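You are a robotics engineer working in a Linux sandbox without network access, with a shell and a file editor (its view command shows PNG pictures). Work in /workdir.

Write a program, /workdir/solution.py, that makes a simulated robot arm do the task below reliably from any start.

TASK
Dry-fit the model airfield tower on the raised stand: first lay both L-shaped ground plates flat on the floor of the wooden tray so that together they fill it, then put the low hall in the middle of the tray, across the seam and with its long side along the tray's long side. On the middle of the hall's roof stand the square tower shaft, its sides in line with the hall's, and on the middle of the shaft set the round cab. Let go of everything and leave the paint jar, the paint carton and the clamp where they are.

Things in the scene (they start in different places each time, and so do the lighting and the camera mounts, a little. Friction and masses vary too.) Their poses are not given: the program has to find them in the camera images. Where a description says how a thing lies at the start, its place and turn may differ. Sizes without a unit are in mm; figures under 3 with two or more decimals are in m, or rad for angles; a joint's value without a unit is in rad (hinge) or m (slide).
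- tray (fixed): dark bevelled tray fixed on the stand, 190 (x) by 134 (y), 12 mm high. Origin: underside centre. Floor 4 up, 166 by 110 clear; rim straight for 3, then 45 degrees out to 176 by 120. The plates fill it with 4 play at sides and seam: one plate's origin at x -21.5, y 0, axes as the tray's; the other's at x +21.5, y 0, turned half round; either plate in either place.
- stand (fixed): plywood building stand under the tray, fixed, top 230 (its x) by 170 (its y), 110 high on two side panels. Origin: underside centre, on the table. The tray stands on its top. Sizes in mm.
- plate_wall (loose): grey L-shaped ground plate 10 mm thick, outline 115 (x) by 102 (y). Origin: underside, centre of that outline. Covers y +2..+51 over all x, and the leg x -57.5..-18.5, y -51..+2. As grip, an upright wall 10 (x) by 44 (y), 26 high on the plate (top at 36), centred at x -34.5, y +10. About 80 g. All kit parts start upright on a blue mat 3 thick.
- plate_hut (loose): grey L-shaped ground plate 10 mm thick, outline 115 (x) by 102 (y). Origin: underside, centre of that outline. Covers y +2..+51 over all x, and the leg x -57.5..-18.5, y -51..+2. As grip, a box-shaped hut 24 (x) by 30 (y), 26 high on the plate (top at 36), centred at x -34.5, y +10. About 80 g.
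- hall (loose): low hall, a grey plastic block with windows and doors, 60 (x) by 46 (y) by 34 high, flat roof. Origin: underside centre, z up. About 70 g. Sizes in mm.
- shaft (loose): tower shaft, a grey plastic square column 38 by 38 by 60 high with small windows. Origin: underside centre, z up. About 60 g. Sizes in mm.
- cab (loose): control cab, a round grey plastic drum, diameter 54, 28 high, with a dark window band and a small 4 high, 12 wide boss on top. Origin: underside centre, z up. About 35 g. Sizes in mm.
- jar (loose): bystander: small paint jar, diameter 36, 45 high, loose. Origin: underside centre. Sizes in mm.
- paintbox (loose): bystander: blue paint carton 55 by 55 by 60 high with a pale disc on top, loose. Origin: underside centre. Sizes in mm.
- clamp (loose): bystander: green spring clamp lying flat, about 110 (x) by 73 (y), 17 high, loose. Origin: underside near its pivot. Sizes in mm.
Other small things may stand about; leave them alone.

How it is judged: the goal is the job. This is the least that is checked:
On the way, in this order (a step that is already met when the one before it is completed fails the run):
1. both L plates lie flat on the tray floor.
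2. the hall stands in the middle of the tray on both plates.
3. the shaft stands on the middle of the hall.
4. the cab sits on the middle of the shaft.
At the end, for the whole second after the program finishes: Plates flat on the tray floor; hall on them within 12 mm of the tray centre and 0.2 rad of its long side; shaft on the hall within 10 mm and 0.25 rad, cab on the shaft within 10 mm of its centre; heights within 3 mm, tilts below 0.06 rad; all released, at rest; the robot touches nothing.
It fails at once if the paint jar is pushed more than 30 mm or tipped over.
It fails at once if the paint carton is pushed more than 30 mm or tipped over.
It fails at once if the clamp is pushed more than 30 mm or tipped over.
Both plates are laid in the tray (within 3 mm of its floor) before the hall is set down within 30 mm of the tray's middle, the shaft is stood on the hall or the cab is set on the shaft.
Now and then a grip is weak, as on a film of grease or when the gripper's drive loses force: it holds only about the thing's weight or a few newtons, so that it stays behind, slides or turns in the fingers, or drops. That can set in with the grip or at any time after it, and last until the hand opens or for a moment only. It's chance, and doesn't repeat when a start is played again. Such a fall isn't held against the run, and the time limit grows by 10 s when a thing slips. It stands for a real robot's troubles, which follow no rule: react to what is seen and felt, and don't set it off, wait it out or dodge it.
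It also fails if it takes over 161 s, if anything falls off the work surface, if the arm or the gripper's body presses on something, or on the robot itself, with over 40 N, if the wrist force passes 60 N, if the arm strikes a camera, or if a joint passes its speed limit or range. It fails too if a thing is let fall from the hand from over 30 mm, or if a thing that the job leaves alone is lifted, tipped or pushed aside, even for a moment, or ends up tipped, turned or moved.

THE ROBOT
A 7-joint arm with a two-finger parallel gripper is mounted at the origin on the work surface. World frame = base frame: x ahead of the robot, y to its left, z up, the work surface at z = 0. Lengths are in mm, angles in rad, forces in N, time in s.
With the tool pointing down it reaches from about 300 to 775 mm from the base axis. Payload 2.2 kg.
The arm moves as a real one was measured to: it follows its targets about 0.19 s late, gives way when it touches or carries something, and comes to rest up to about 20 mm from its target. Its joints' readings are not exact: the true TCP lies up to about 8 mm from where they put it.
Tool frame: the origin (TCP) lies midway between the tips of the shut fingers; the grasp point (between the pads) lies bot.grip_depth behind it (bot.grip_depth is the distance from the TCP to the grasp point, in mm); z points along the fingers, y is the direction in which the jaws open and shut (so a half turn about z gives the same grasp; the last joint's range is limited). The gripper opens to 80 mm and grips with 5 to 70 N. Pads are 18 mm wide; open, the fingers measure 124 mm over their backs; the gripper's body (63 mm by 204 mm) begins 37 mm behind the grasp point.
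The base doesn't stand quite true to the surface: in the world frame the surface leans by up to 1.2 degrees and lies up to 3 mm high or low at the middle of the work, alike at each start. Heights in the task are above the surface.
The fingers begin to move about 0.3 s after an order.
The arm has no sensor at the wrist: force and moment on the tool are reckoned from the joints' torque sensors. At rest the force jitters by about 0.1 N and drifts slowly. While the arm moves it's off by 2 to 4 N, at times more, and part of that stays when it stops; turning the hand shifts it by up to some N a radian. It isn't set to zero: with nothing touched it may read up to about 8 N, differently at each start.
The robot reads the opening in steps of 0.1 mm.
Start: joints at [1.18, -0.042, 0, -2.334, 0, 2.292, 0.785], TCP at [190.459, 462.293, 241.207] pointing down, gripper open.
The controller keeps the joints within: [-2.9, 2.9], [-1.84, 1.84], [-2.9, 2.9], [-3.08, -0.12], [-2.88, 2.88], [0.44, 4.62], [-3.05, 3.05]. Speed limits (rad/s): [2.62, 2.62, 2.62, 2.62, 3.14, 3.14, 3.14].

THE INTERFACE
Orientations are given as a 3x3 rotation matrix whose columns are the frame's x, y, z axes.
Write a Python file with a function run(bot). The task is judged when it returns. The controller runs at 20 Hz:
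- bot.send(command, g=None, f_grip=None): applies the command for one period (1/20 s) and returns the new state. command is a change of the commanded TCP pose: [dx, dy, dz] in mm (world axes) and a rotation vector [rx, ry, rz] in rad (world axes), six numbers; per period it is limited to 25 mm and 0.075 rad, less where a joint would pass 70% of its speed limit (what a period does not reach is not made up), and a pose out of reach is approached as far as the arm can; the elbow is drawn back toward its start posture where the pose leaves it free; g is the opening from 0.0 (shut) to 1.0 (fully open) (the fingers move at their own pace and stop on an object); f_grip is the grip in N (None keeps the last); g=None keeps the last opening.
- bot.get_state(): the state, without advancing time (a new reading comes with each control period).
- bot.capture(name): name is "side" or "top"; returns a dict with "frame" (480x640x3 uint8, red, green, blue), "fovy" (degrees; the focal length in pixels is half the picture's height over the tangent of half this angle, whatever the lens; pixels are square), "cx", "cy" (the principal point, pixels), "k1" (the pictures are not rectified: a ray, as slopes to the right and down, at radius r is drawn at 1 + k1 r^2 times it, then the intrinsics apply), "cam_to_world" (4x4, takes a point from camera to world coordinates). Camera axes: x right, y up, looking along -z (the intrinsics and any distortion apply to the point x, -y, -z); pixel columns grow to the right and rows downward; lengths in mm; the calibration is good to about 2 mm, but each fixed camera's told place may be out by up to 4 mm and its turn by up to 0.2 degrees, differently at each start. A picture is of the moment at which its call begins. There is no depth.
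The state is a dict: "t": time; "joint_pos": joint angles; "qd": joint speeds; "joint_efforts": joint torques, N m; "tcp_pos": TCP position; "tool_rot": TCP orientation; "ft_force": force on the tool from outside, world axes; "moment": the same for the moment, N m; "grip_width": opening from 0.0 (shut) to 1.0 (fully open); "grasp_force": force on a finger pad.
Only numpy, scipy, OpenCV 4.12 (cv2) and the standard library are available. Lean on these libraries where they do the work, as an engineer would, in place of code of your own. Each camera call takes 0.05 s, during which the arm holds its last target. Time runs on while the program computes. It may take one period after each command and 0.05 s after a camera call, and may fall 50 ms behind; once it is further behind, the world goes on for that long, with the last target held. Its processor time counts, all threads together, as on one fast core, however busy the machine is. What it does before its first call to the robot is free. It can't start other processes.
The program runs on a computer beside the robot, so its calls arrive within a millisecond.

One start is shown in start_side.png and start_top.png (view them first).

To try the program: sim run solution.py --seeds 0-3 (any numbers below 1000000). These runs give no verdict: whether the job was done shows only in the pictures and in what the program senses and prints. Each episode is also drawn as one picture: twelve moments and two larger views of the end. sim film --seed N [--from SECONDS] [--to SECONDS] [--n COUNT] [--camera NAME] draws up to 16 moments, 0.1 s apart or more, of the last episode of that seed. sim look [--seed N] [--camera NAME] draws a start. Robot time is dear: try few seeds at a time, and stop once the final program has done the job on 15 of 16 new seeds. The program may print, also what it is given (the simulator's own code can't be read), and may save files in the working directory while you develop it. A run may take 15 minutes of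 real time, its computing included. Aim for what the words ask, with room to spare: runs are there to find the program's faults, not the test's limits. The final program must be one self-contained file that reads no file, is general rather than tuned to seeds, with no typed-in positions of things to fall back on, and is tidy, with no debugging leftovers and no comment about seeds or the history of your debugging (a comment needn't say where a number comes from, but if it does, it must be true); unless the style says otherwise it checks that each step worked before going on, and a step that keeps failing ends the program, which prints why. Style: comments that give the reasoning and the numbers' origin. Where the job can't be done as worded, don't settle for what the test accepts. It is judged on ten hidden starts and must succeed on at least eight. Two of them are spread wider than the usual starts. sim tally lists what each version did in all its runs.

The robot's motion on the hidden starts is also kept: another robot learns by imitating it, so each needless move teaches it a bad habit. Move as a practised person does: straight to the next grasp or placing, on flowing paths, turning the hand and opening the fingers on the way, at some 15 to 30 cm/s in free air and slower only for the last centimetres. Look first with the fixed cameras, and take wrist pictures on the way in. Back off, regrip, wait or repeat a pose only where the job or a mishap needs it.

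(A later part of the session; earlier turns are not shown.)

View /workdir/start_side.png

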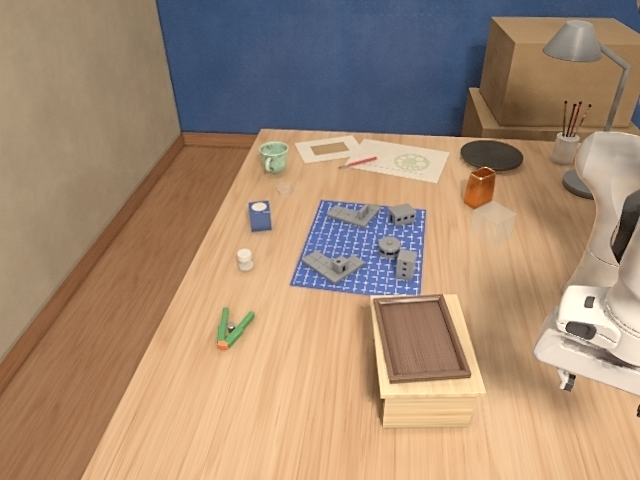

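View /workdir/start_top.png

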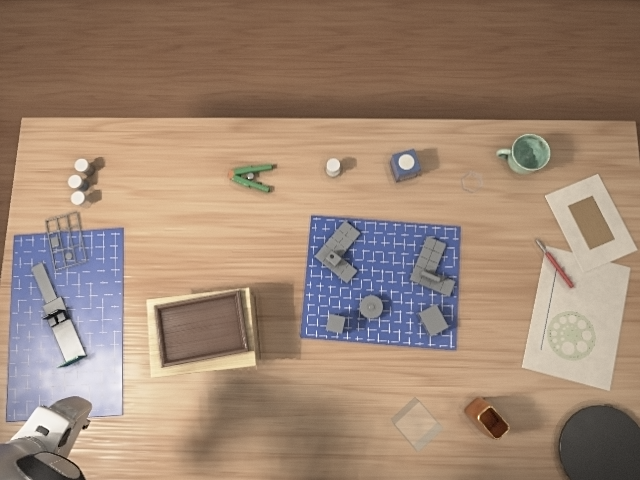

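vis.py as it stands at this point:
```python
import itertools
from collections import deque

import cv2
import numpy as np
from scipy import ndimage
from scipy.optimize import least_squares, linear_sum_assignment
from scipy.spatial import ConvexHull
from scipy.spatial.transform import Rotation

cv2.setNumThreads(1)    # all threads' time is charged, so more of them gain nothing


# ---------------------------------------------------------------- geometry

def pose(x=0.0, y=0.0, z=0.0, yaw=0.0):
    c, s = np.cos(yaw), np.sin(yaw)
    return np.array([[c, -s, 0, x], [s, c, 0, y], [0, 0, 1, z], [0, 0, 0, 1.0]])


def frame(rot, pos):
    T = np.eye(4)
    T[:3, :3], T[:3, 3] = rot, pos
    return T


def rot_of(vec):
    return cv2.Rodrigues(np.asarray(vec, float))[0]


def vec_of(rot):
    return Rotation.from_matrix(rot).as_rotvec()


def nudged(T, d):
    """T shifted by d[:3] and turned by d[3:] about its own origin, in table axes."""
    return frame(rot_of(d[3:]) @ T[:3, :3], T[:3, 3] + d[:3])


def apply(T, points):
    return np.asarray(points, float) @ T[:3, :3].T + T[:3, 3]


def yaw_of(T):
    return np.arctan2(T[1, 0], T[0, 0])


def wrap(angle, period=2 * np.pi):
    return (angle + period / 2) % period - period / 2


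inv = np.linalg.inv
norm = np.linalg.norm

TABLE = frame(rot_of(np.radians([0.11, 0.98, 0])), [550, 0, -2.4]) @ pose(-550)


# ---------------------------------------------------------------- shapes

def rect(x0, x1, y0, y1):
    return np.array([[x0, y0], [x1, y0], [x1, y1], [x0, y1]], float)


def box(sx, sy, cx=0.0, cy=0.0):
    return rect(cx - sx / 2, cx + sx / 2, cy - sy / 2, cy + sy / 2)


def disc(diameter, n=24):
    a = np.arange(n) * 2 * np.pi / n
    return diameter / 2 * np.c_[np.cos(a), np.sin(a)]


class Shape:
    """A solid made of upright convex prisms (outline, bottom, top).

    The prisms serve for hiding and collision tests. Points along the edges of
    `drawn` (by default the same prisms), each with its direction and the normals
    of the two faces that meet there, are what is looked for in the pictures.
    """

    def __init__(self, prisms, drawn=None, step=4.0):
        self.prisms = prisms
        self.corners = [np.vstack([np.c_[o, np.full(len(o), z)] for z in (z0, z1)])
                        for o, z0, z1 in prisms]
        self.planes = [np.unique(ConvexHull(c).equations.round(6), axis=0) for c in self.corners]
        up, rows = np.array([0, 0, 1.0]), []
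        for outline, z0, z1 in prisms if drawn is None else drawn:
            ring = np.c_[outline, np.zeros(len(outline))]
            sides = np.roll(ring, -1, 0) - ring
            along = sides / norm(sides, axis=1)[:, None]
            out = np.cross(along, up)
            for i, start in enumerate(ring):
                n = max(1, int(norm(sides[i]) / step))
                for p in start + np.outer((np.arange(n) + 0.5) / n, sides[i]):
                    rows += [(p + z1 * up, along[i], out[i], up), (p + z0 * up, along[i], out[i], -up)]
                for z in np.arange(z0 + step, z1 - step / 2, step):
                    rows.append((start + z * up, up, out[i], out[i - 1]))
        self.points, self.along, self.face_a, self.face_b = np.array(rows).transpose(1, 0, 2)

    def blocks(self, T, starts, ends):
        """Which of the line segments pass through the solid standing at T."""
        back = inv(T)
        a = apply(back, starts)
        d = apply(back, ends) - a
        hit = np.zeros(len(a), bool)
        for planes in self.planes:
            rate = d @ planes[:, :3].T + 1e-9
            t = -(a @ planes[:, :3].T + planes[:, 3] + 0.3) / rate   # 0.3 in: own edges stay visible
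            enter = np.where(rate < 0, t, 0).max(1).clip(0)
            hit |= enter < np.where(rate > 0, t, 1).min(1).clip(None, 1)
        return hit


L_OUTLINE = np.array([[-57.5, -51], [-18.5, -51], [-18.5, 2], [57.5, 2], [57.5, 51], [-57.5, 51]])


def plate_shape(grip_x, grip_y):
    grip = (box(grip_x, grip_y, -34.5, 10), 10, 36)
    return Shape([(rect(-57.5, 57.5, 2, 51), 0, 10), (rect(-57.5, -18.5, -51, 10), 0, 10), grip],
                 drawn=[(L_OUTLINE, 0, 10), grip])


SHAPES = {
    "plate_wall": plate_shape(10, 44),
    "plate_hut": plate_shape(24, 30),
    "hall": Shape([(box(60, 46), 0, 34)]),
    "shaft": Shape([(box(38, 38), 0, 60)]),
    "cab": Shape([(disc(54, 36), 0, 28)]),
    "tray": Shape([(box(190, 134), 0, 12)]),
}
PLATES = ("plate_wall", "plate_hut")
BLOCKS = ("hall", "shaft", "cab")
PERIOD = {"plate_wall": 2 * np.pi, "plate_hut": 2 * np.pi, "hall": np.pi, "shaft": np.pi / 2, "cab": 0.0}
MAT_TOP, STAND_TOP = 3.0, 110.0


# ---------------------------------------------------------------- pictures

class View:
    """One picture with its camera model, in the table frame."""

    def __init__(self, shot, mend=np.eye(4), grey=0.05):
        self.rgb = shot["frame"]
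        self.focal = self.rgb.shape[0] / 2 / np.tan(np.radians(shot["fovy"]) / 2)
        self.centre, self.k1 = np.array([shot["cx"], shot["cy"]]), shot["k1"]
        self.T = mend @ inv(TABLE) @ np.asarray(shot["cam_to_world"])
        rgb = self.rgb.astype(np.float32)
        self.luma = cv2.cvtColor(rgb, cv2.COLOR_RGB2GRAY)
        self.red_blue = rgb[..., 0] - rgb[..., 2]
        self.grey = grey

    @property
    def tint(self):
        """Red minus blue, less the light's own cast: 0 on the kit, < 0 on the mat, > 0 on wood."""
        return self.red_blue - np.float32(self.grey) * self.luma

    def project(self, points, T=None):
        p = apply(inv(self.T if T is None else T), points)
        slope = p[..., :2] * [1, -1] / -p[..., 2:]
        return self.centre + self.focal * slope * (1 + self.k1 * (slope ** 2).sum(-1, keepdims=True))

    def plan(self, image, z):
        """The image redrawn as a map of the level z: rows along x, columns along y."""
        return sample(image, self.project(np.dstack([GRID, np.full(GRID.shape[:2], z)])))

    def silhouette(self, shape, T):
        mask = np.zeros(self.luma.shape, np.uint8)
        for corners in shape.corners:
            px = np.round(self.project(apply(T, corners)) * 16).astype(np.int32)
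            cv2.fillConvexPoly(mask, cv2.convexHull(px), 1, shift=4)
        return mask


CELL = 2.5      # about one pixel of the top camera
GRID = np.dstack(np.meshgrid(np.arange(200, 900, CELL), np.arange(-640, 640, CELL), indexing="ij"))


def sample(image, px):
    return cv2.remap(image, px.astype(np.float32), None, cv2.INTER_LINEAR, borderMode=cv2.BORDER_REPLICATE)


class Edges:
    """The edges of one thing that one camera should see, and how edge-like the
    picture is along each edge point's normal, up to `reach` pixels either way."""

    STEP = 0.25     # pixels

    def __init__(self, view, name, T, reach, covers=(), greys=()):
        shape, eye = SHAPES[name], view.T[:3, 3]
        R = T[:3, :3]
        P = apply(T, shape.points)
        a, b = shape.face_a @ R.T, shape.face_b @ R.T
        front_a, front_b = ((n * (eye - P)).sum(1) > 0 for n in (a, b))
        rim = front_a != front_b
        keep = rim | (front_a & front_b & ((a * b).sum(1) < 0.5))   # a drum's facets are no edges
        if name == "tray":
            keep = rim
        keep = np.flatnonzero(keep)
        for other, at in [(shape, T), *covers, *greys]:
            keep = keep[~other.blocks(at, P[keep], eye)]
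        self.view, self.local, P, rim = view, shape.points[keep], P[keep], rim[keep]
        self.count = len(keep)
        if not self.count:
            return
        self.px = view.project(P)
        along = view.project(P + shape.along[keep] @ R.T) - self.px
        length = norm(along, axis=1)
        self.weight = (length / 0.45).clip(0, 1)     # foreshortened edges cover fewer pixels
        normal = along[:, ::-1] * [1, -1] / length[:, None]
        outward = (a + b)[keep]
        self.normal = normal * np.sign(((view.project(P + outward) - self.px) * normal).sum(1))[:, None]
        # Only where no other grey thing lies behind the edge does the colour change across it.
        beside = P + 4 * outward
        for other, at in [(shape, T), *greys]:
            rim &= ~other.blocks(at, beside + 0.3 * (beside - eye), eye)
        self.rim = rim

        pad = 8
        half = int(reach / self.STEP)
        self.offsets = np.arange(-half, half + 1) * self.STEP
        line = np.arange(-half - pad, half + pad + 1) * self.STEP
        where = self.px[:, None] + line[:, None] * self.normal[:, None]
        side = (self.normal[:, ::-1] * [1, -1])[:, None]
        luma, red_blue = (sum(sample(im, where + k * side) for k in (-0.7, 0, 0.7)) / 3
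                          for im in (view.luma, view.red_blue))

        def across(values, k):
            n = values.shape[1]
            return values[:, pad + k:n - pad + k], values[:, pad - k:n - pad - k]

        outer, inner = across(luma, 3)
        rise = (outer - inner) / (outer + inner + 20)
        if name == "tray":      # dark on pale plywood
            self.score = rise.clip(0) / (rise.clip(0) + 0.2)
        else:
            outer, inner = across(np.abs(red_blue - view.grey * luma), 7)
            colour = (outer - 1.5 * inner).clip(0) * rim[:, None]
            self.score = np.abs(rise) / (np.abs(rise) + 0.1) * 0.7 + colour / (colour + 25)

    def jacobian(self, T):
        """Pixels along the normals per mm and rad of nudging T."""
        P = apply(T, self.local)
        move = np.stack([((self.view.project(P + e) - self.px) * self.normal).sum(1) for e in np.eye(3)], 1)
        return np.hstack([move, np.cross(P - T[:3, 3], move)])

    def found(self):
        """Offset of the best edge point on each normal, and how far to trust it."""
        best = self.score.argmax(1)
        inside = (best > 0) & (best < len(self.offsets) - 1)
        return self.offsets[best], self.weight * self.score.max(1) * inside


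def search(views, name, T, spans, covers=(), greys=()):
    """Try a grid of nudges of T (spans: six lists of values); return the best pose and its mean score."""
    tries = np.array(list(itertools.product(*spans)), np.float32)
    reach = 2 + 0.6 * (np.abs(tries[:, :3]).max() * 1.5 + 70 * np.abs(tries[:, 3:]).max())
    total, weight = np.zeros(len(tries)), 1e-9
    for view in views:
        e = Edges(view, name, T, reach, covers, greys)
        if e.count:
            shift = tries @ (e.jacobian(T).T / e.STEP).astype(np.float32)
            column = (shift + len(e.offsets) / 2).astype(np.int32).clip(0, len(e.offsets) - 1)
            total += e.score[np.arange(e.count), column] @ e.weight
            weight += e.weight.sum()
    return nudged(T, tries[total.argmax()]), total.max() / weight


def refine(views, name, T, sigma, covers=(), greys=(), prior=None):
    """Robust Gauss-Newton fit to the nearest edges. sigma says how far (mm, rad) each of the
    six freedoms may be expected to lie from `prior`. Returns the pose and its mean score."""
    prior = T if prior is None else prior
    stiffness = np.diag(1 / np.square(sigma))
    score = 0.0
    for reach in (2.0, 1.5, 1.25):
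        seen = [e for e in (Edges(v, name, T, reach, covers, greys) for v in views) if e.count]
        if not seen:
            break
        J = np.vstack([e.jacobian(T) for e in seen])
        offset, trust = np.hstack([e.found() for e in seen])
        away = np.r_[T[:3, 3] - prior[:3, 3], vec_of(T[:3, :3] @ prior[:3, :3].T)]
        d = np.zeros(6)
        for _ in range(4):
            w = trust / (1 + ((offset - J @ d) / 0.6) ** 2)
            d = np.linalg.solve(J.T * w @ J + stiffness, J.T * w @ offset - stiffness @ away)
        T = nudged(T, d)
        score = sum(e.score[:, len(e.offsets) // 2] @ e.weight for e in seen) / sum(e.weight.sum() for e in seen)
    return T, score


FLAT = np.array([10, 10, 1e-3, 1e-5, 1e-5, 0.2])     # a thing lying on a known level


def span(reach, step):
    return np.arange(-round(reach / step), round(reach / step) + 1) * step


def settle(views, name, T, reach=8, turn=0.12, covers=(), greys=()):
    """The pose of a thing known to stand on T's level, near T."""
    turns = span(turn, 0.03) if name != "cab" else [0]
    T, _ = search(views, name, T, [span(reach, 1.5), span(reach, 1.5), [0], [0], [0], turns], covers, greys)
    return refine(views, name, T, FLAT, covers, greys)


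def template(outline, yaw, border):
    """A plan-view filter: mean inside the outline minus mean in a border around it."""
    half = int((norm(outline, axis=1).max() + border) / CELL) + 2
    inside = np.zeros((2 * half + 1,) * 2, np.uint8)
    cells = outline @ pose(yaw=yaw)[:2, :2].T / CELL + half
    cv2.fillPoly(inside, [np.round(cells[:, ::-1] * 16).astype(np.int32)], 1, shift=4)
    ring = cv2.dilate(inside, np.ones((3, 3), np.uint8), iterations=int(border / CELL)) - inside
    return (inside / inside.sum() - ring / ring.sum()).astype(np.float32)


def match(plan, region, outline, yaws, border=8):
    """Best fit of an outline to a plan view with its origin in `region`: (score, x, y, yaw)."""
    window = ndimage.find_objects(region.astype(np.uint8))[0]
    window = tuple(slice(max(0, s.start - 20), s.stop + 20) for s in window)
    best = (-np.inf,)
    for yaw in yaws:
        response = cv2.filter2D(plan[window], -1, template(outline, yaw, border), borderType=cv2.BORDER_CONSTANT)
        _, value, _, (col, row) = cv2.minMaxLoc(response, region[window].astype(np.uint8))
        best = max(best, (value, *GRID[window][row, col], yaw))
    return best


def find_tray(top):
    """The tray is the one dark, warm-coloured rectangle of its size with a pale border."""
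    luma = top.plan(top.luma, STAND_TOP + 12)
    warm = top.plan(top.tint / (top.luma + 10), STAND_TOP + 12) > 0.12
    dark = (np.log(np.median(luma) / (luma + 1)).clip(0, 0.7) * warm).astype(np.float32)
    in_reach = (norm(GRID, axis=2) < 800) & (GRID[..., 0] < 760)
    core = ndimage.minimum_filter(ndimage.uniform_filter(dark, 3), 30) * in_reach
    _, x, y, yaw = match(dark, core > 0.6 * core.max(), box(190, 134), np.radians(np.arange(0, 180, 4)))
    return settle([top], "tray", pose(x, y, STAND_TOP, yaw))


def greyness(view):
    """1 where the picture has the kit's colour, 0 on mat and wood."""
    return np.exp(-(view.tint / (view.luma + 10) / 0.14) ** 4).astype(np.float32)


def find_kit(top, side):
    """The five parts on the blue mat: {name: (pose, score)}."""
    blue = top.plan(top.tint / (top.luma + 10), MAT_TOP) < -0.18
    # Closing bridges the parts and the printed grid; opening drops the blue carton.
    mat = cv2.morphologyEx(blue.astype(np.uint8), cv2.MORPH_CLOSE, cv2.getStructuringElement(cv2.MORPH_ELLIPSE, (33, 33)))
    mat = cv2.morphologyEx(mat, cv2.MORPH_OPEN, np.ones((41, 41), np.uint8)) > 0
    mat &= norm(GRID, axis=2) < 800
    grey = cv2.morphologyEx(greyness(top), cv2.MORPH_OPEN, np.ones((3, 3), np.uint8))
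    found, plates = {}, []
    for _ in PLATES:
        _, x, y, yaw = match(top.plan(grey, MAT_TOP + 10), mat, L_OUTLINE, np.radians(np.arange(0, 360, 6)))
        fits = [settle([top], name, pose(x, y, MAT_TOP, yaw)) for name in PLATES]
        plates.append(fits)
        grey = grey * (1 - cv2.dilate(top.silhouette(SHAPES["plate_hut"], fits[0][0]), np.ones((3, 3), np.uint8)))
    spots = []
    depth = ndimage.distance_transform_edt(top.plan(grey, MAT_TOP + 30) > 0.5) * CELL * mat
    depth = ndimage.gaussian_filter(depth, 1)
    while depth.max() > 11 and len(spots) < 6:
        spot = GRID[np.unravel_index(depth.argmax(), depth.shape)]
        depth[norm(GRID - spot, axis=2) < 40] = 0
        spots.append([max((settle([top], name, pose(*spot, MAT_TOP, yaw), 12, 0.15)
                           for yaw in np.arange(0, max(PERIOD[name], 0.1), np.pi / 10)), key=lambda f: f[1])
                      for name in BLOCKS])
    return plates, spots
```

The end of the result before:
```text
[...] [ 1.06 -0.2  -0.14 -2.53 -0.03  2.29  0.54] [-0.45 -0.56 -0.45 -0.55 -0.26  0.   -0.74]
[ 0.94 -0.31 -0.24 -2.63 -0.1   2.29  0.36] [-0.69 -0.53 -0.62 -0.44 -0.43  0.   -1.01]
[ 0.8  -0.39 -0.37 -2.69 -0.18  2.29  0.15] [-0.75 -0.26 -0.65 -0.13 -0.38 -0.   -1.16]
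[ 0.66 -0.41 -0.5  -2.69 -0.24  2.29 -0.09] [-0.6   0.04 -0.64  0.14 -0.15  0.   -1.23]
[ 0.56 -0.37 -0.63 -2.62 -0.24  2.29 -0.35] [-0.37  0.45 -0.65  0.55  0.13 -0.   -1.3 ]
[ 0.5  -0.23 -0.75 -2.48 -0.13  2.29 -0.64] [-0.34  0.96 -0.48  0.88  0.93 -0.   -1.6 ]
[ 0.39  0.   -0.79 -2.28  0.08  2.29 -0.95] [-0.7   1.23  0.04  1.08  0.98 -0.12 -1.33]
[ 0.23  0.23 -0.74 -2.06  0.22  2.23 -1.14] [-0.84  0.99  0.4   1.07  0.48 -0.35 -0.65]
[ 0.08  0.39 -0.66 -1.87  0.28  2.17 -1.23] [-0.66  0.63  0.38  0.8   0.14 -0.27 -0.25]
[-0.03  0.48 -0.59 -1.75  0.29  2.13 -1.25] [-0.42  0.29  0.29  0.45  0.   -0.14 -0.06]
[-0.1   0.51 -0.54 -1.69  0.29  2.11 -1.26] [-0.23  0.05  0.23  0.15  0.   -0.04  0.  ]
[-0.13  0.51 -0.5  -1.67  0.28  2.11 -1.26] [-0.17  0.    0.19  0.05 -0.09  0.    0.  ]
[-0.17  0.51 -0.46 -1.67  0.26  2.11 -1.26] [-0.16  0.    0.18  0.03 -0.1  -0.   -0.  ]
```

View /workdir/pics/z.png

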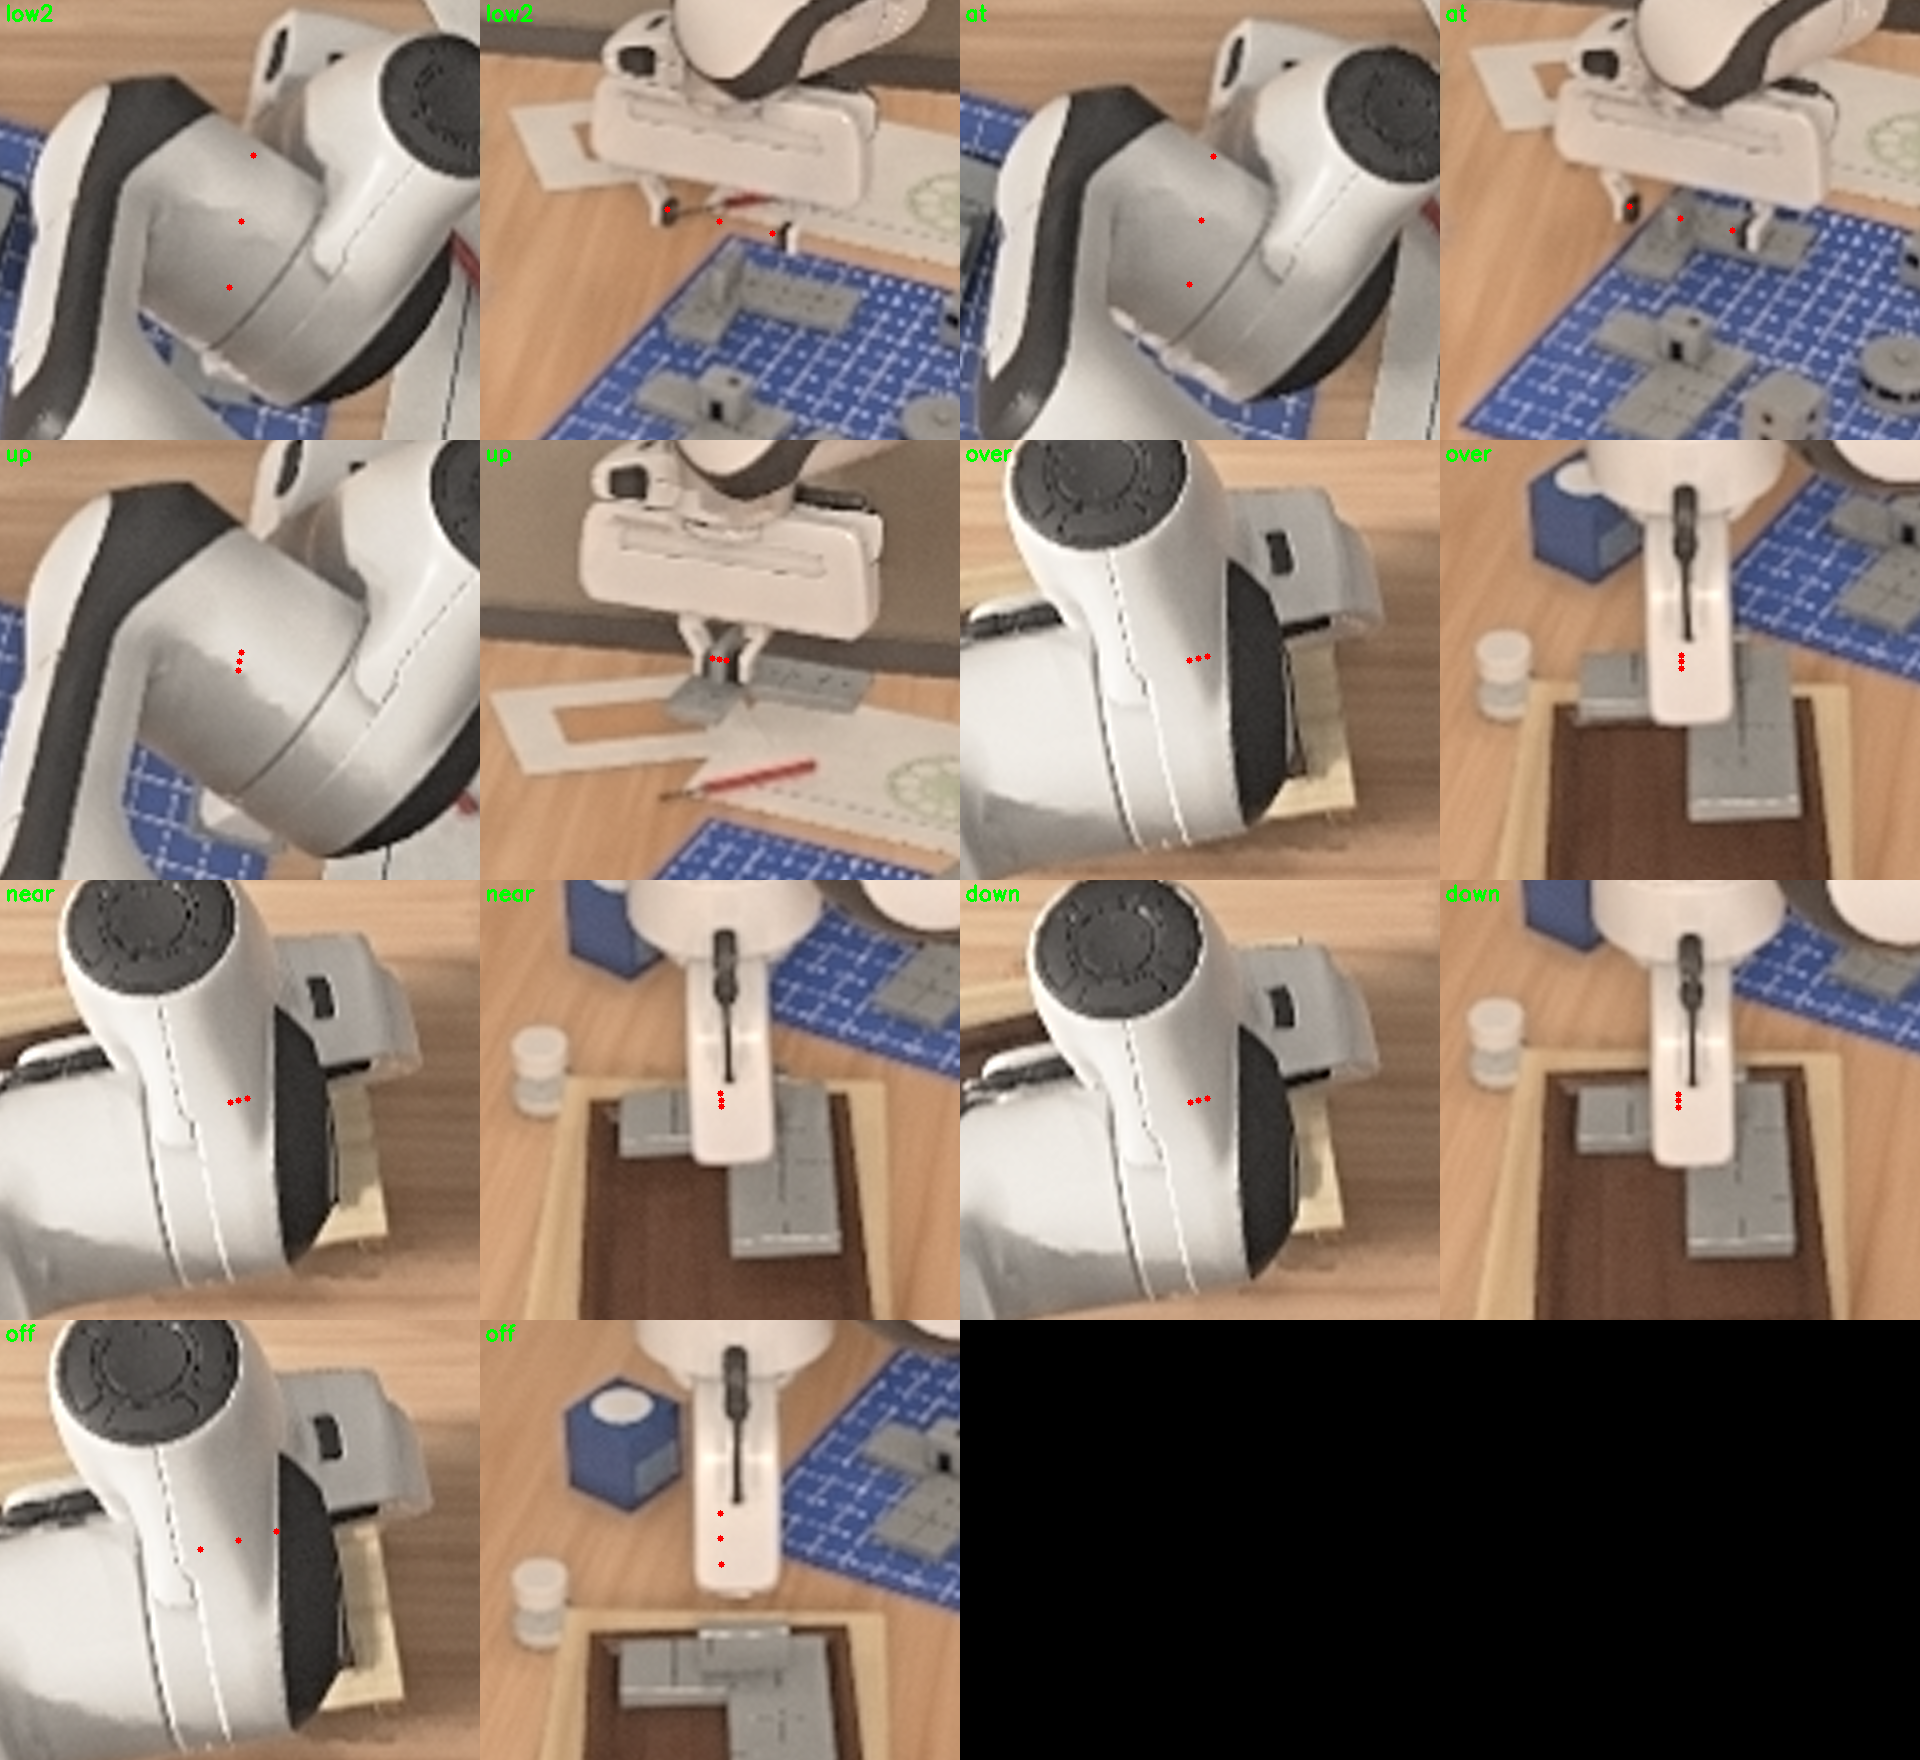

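```bash
cd /workdir; cat >> t2.py <<'E'
ims=[]
for k,d in enumerate(D):
    for c,v in enumerate(V[k]): v.T=inv(G)@nudged(T0[k][c],C[k,c])
    s=d['s']; m=inv(G)@frame(s['tool_rot'],s['tcp_pos']); v=V[k][1]
    # rectified on the hand's mid plane
    yy,zz=np.meshgrid(np.arange(120,-120,-.5),np.arange(-130,30,.5))
    im=sample(v.rgb,v.project(apply(m,np.dstack([0*yy,yy,zz]))))[...,::-1].copy()
    for y in (40,-40): cv2.circle(im,(240-2*y,260),2,(0,0,255),-1)
    cv2.line(im,(0,168),(480,168),(0,255,0));cv2.line(im,(36,0),(36,300),(0,255,0))
    ims.append(im)
sheet(ims,4,'y')
E
sed -i 's/^TABLE = frame/TABLE0 = frame/' vis.py; echo "TABLE=np.eye(4)" >> vis.py; python3 t2.py >/dev/null; sed -i '$d' vis.py; sed -i 's/^TABLE0/TABLE/' vis.py
cat > e2b.py <<'E'
import pickle,time
def run(bot):
    log=[];shots=[]
    sh=[bot.capture('top'),bot.capture('side')]
    s=bot.get_state()
    def meas(s): return frame(s['tool_rot'],s['tcp_pos'])
    DOWN=np.diag([1,-1,-1,1.])
    st={'cmd':meas(s),'s':s,'ref':np.r_[meas(s)[:3,3],yaw_of(meas(s))]}
    def step(ref):
        T=pose(*ref)@DOWN; c=st['cmd']
        s=bot.send(np.r_[T[:3,3]-c[:3,3],vec_of(T[:3,:3]@c[:3,:3].T)])
        st.update(cmd=T,s=s,ref=ref); log.append(dict(s,ref=ref,cmd=T,m=meas(s)))
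    def go(to,T,hold=0.6,snap=True):
        a=st['ref'];to=np.array(to,float)
        for u in np.linspace(0,1,int(T*20)+1)[1:]: step(a+(to-a)*(3*u**2-2*u**3))
        for i in range(int(hold*20)): step(to)
        if snap: shots.append(('',st['s'],bot.capture('top'),bot.capture('side')))
    go([550,250,260,0.5],2.2); go([550,250,170,0.5],0.8); go([570,250,170,0.5],0.05,1,0); go([570,230,170,.5],.05,1,0); go([570,230,190,.5],.05,1,0)
    go([450,0,200,1.5],1.8); go([450,0,140,1.5],1.5); go([620,-280,220,0],2.2); go([620,-280,160,0],1.5); go([450,-250,200,-1.4],1.6); go([650,100,200,-.6],2)
    pickle.dump(dict(log=log,shots=shots,first=sh),open('data/e2_%d.pk'%(sh[0]['cam_to_world'][0,3]),'wb'))
E
cat vis.py e2b.py > e2.py; sim run e2.py --seeds 3
```

View /workdir/pics/y.png

```text
seed 3: ran (23.75 s)
  peaks (forces smoothed over 0.04 s; joint_speed as a share of its limit): {'wrist_N': 1.23, 'joint_speed': 0.39}
seed 3 drawn, picture: /workdir/pics/film_14_3.png
1 run
```

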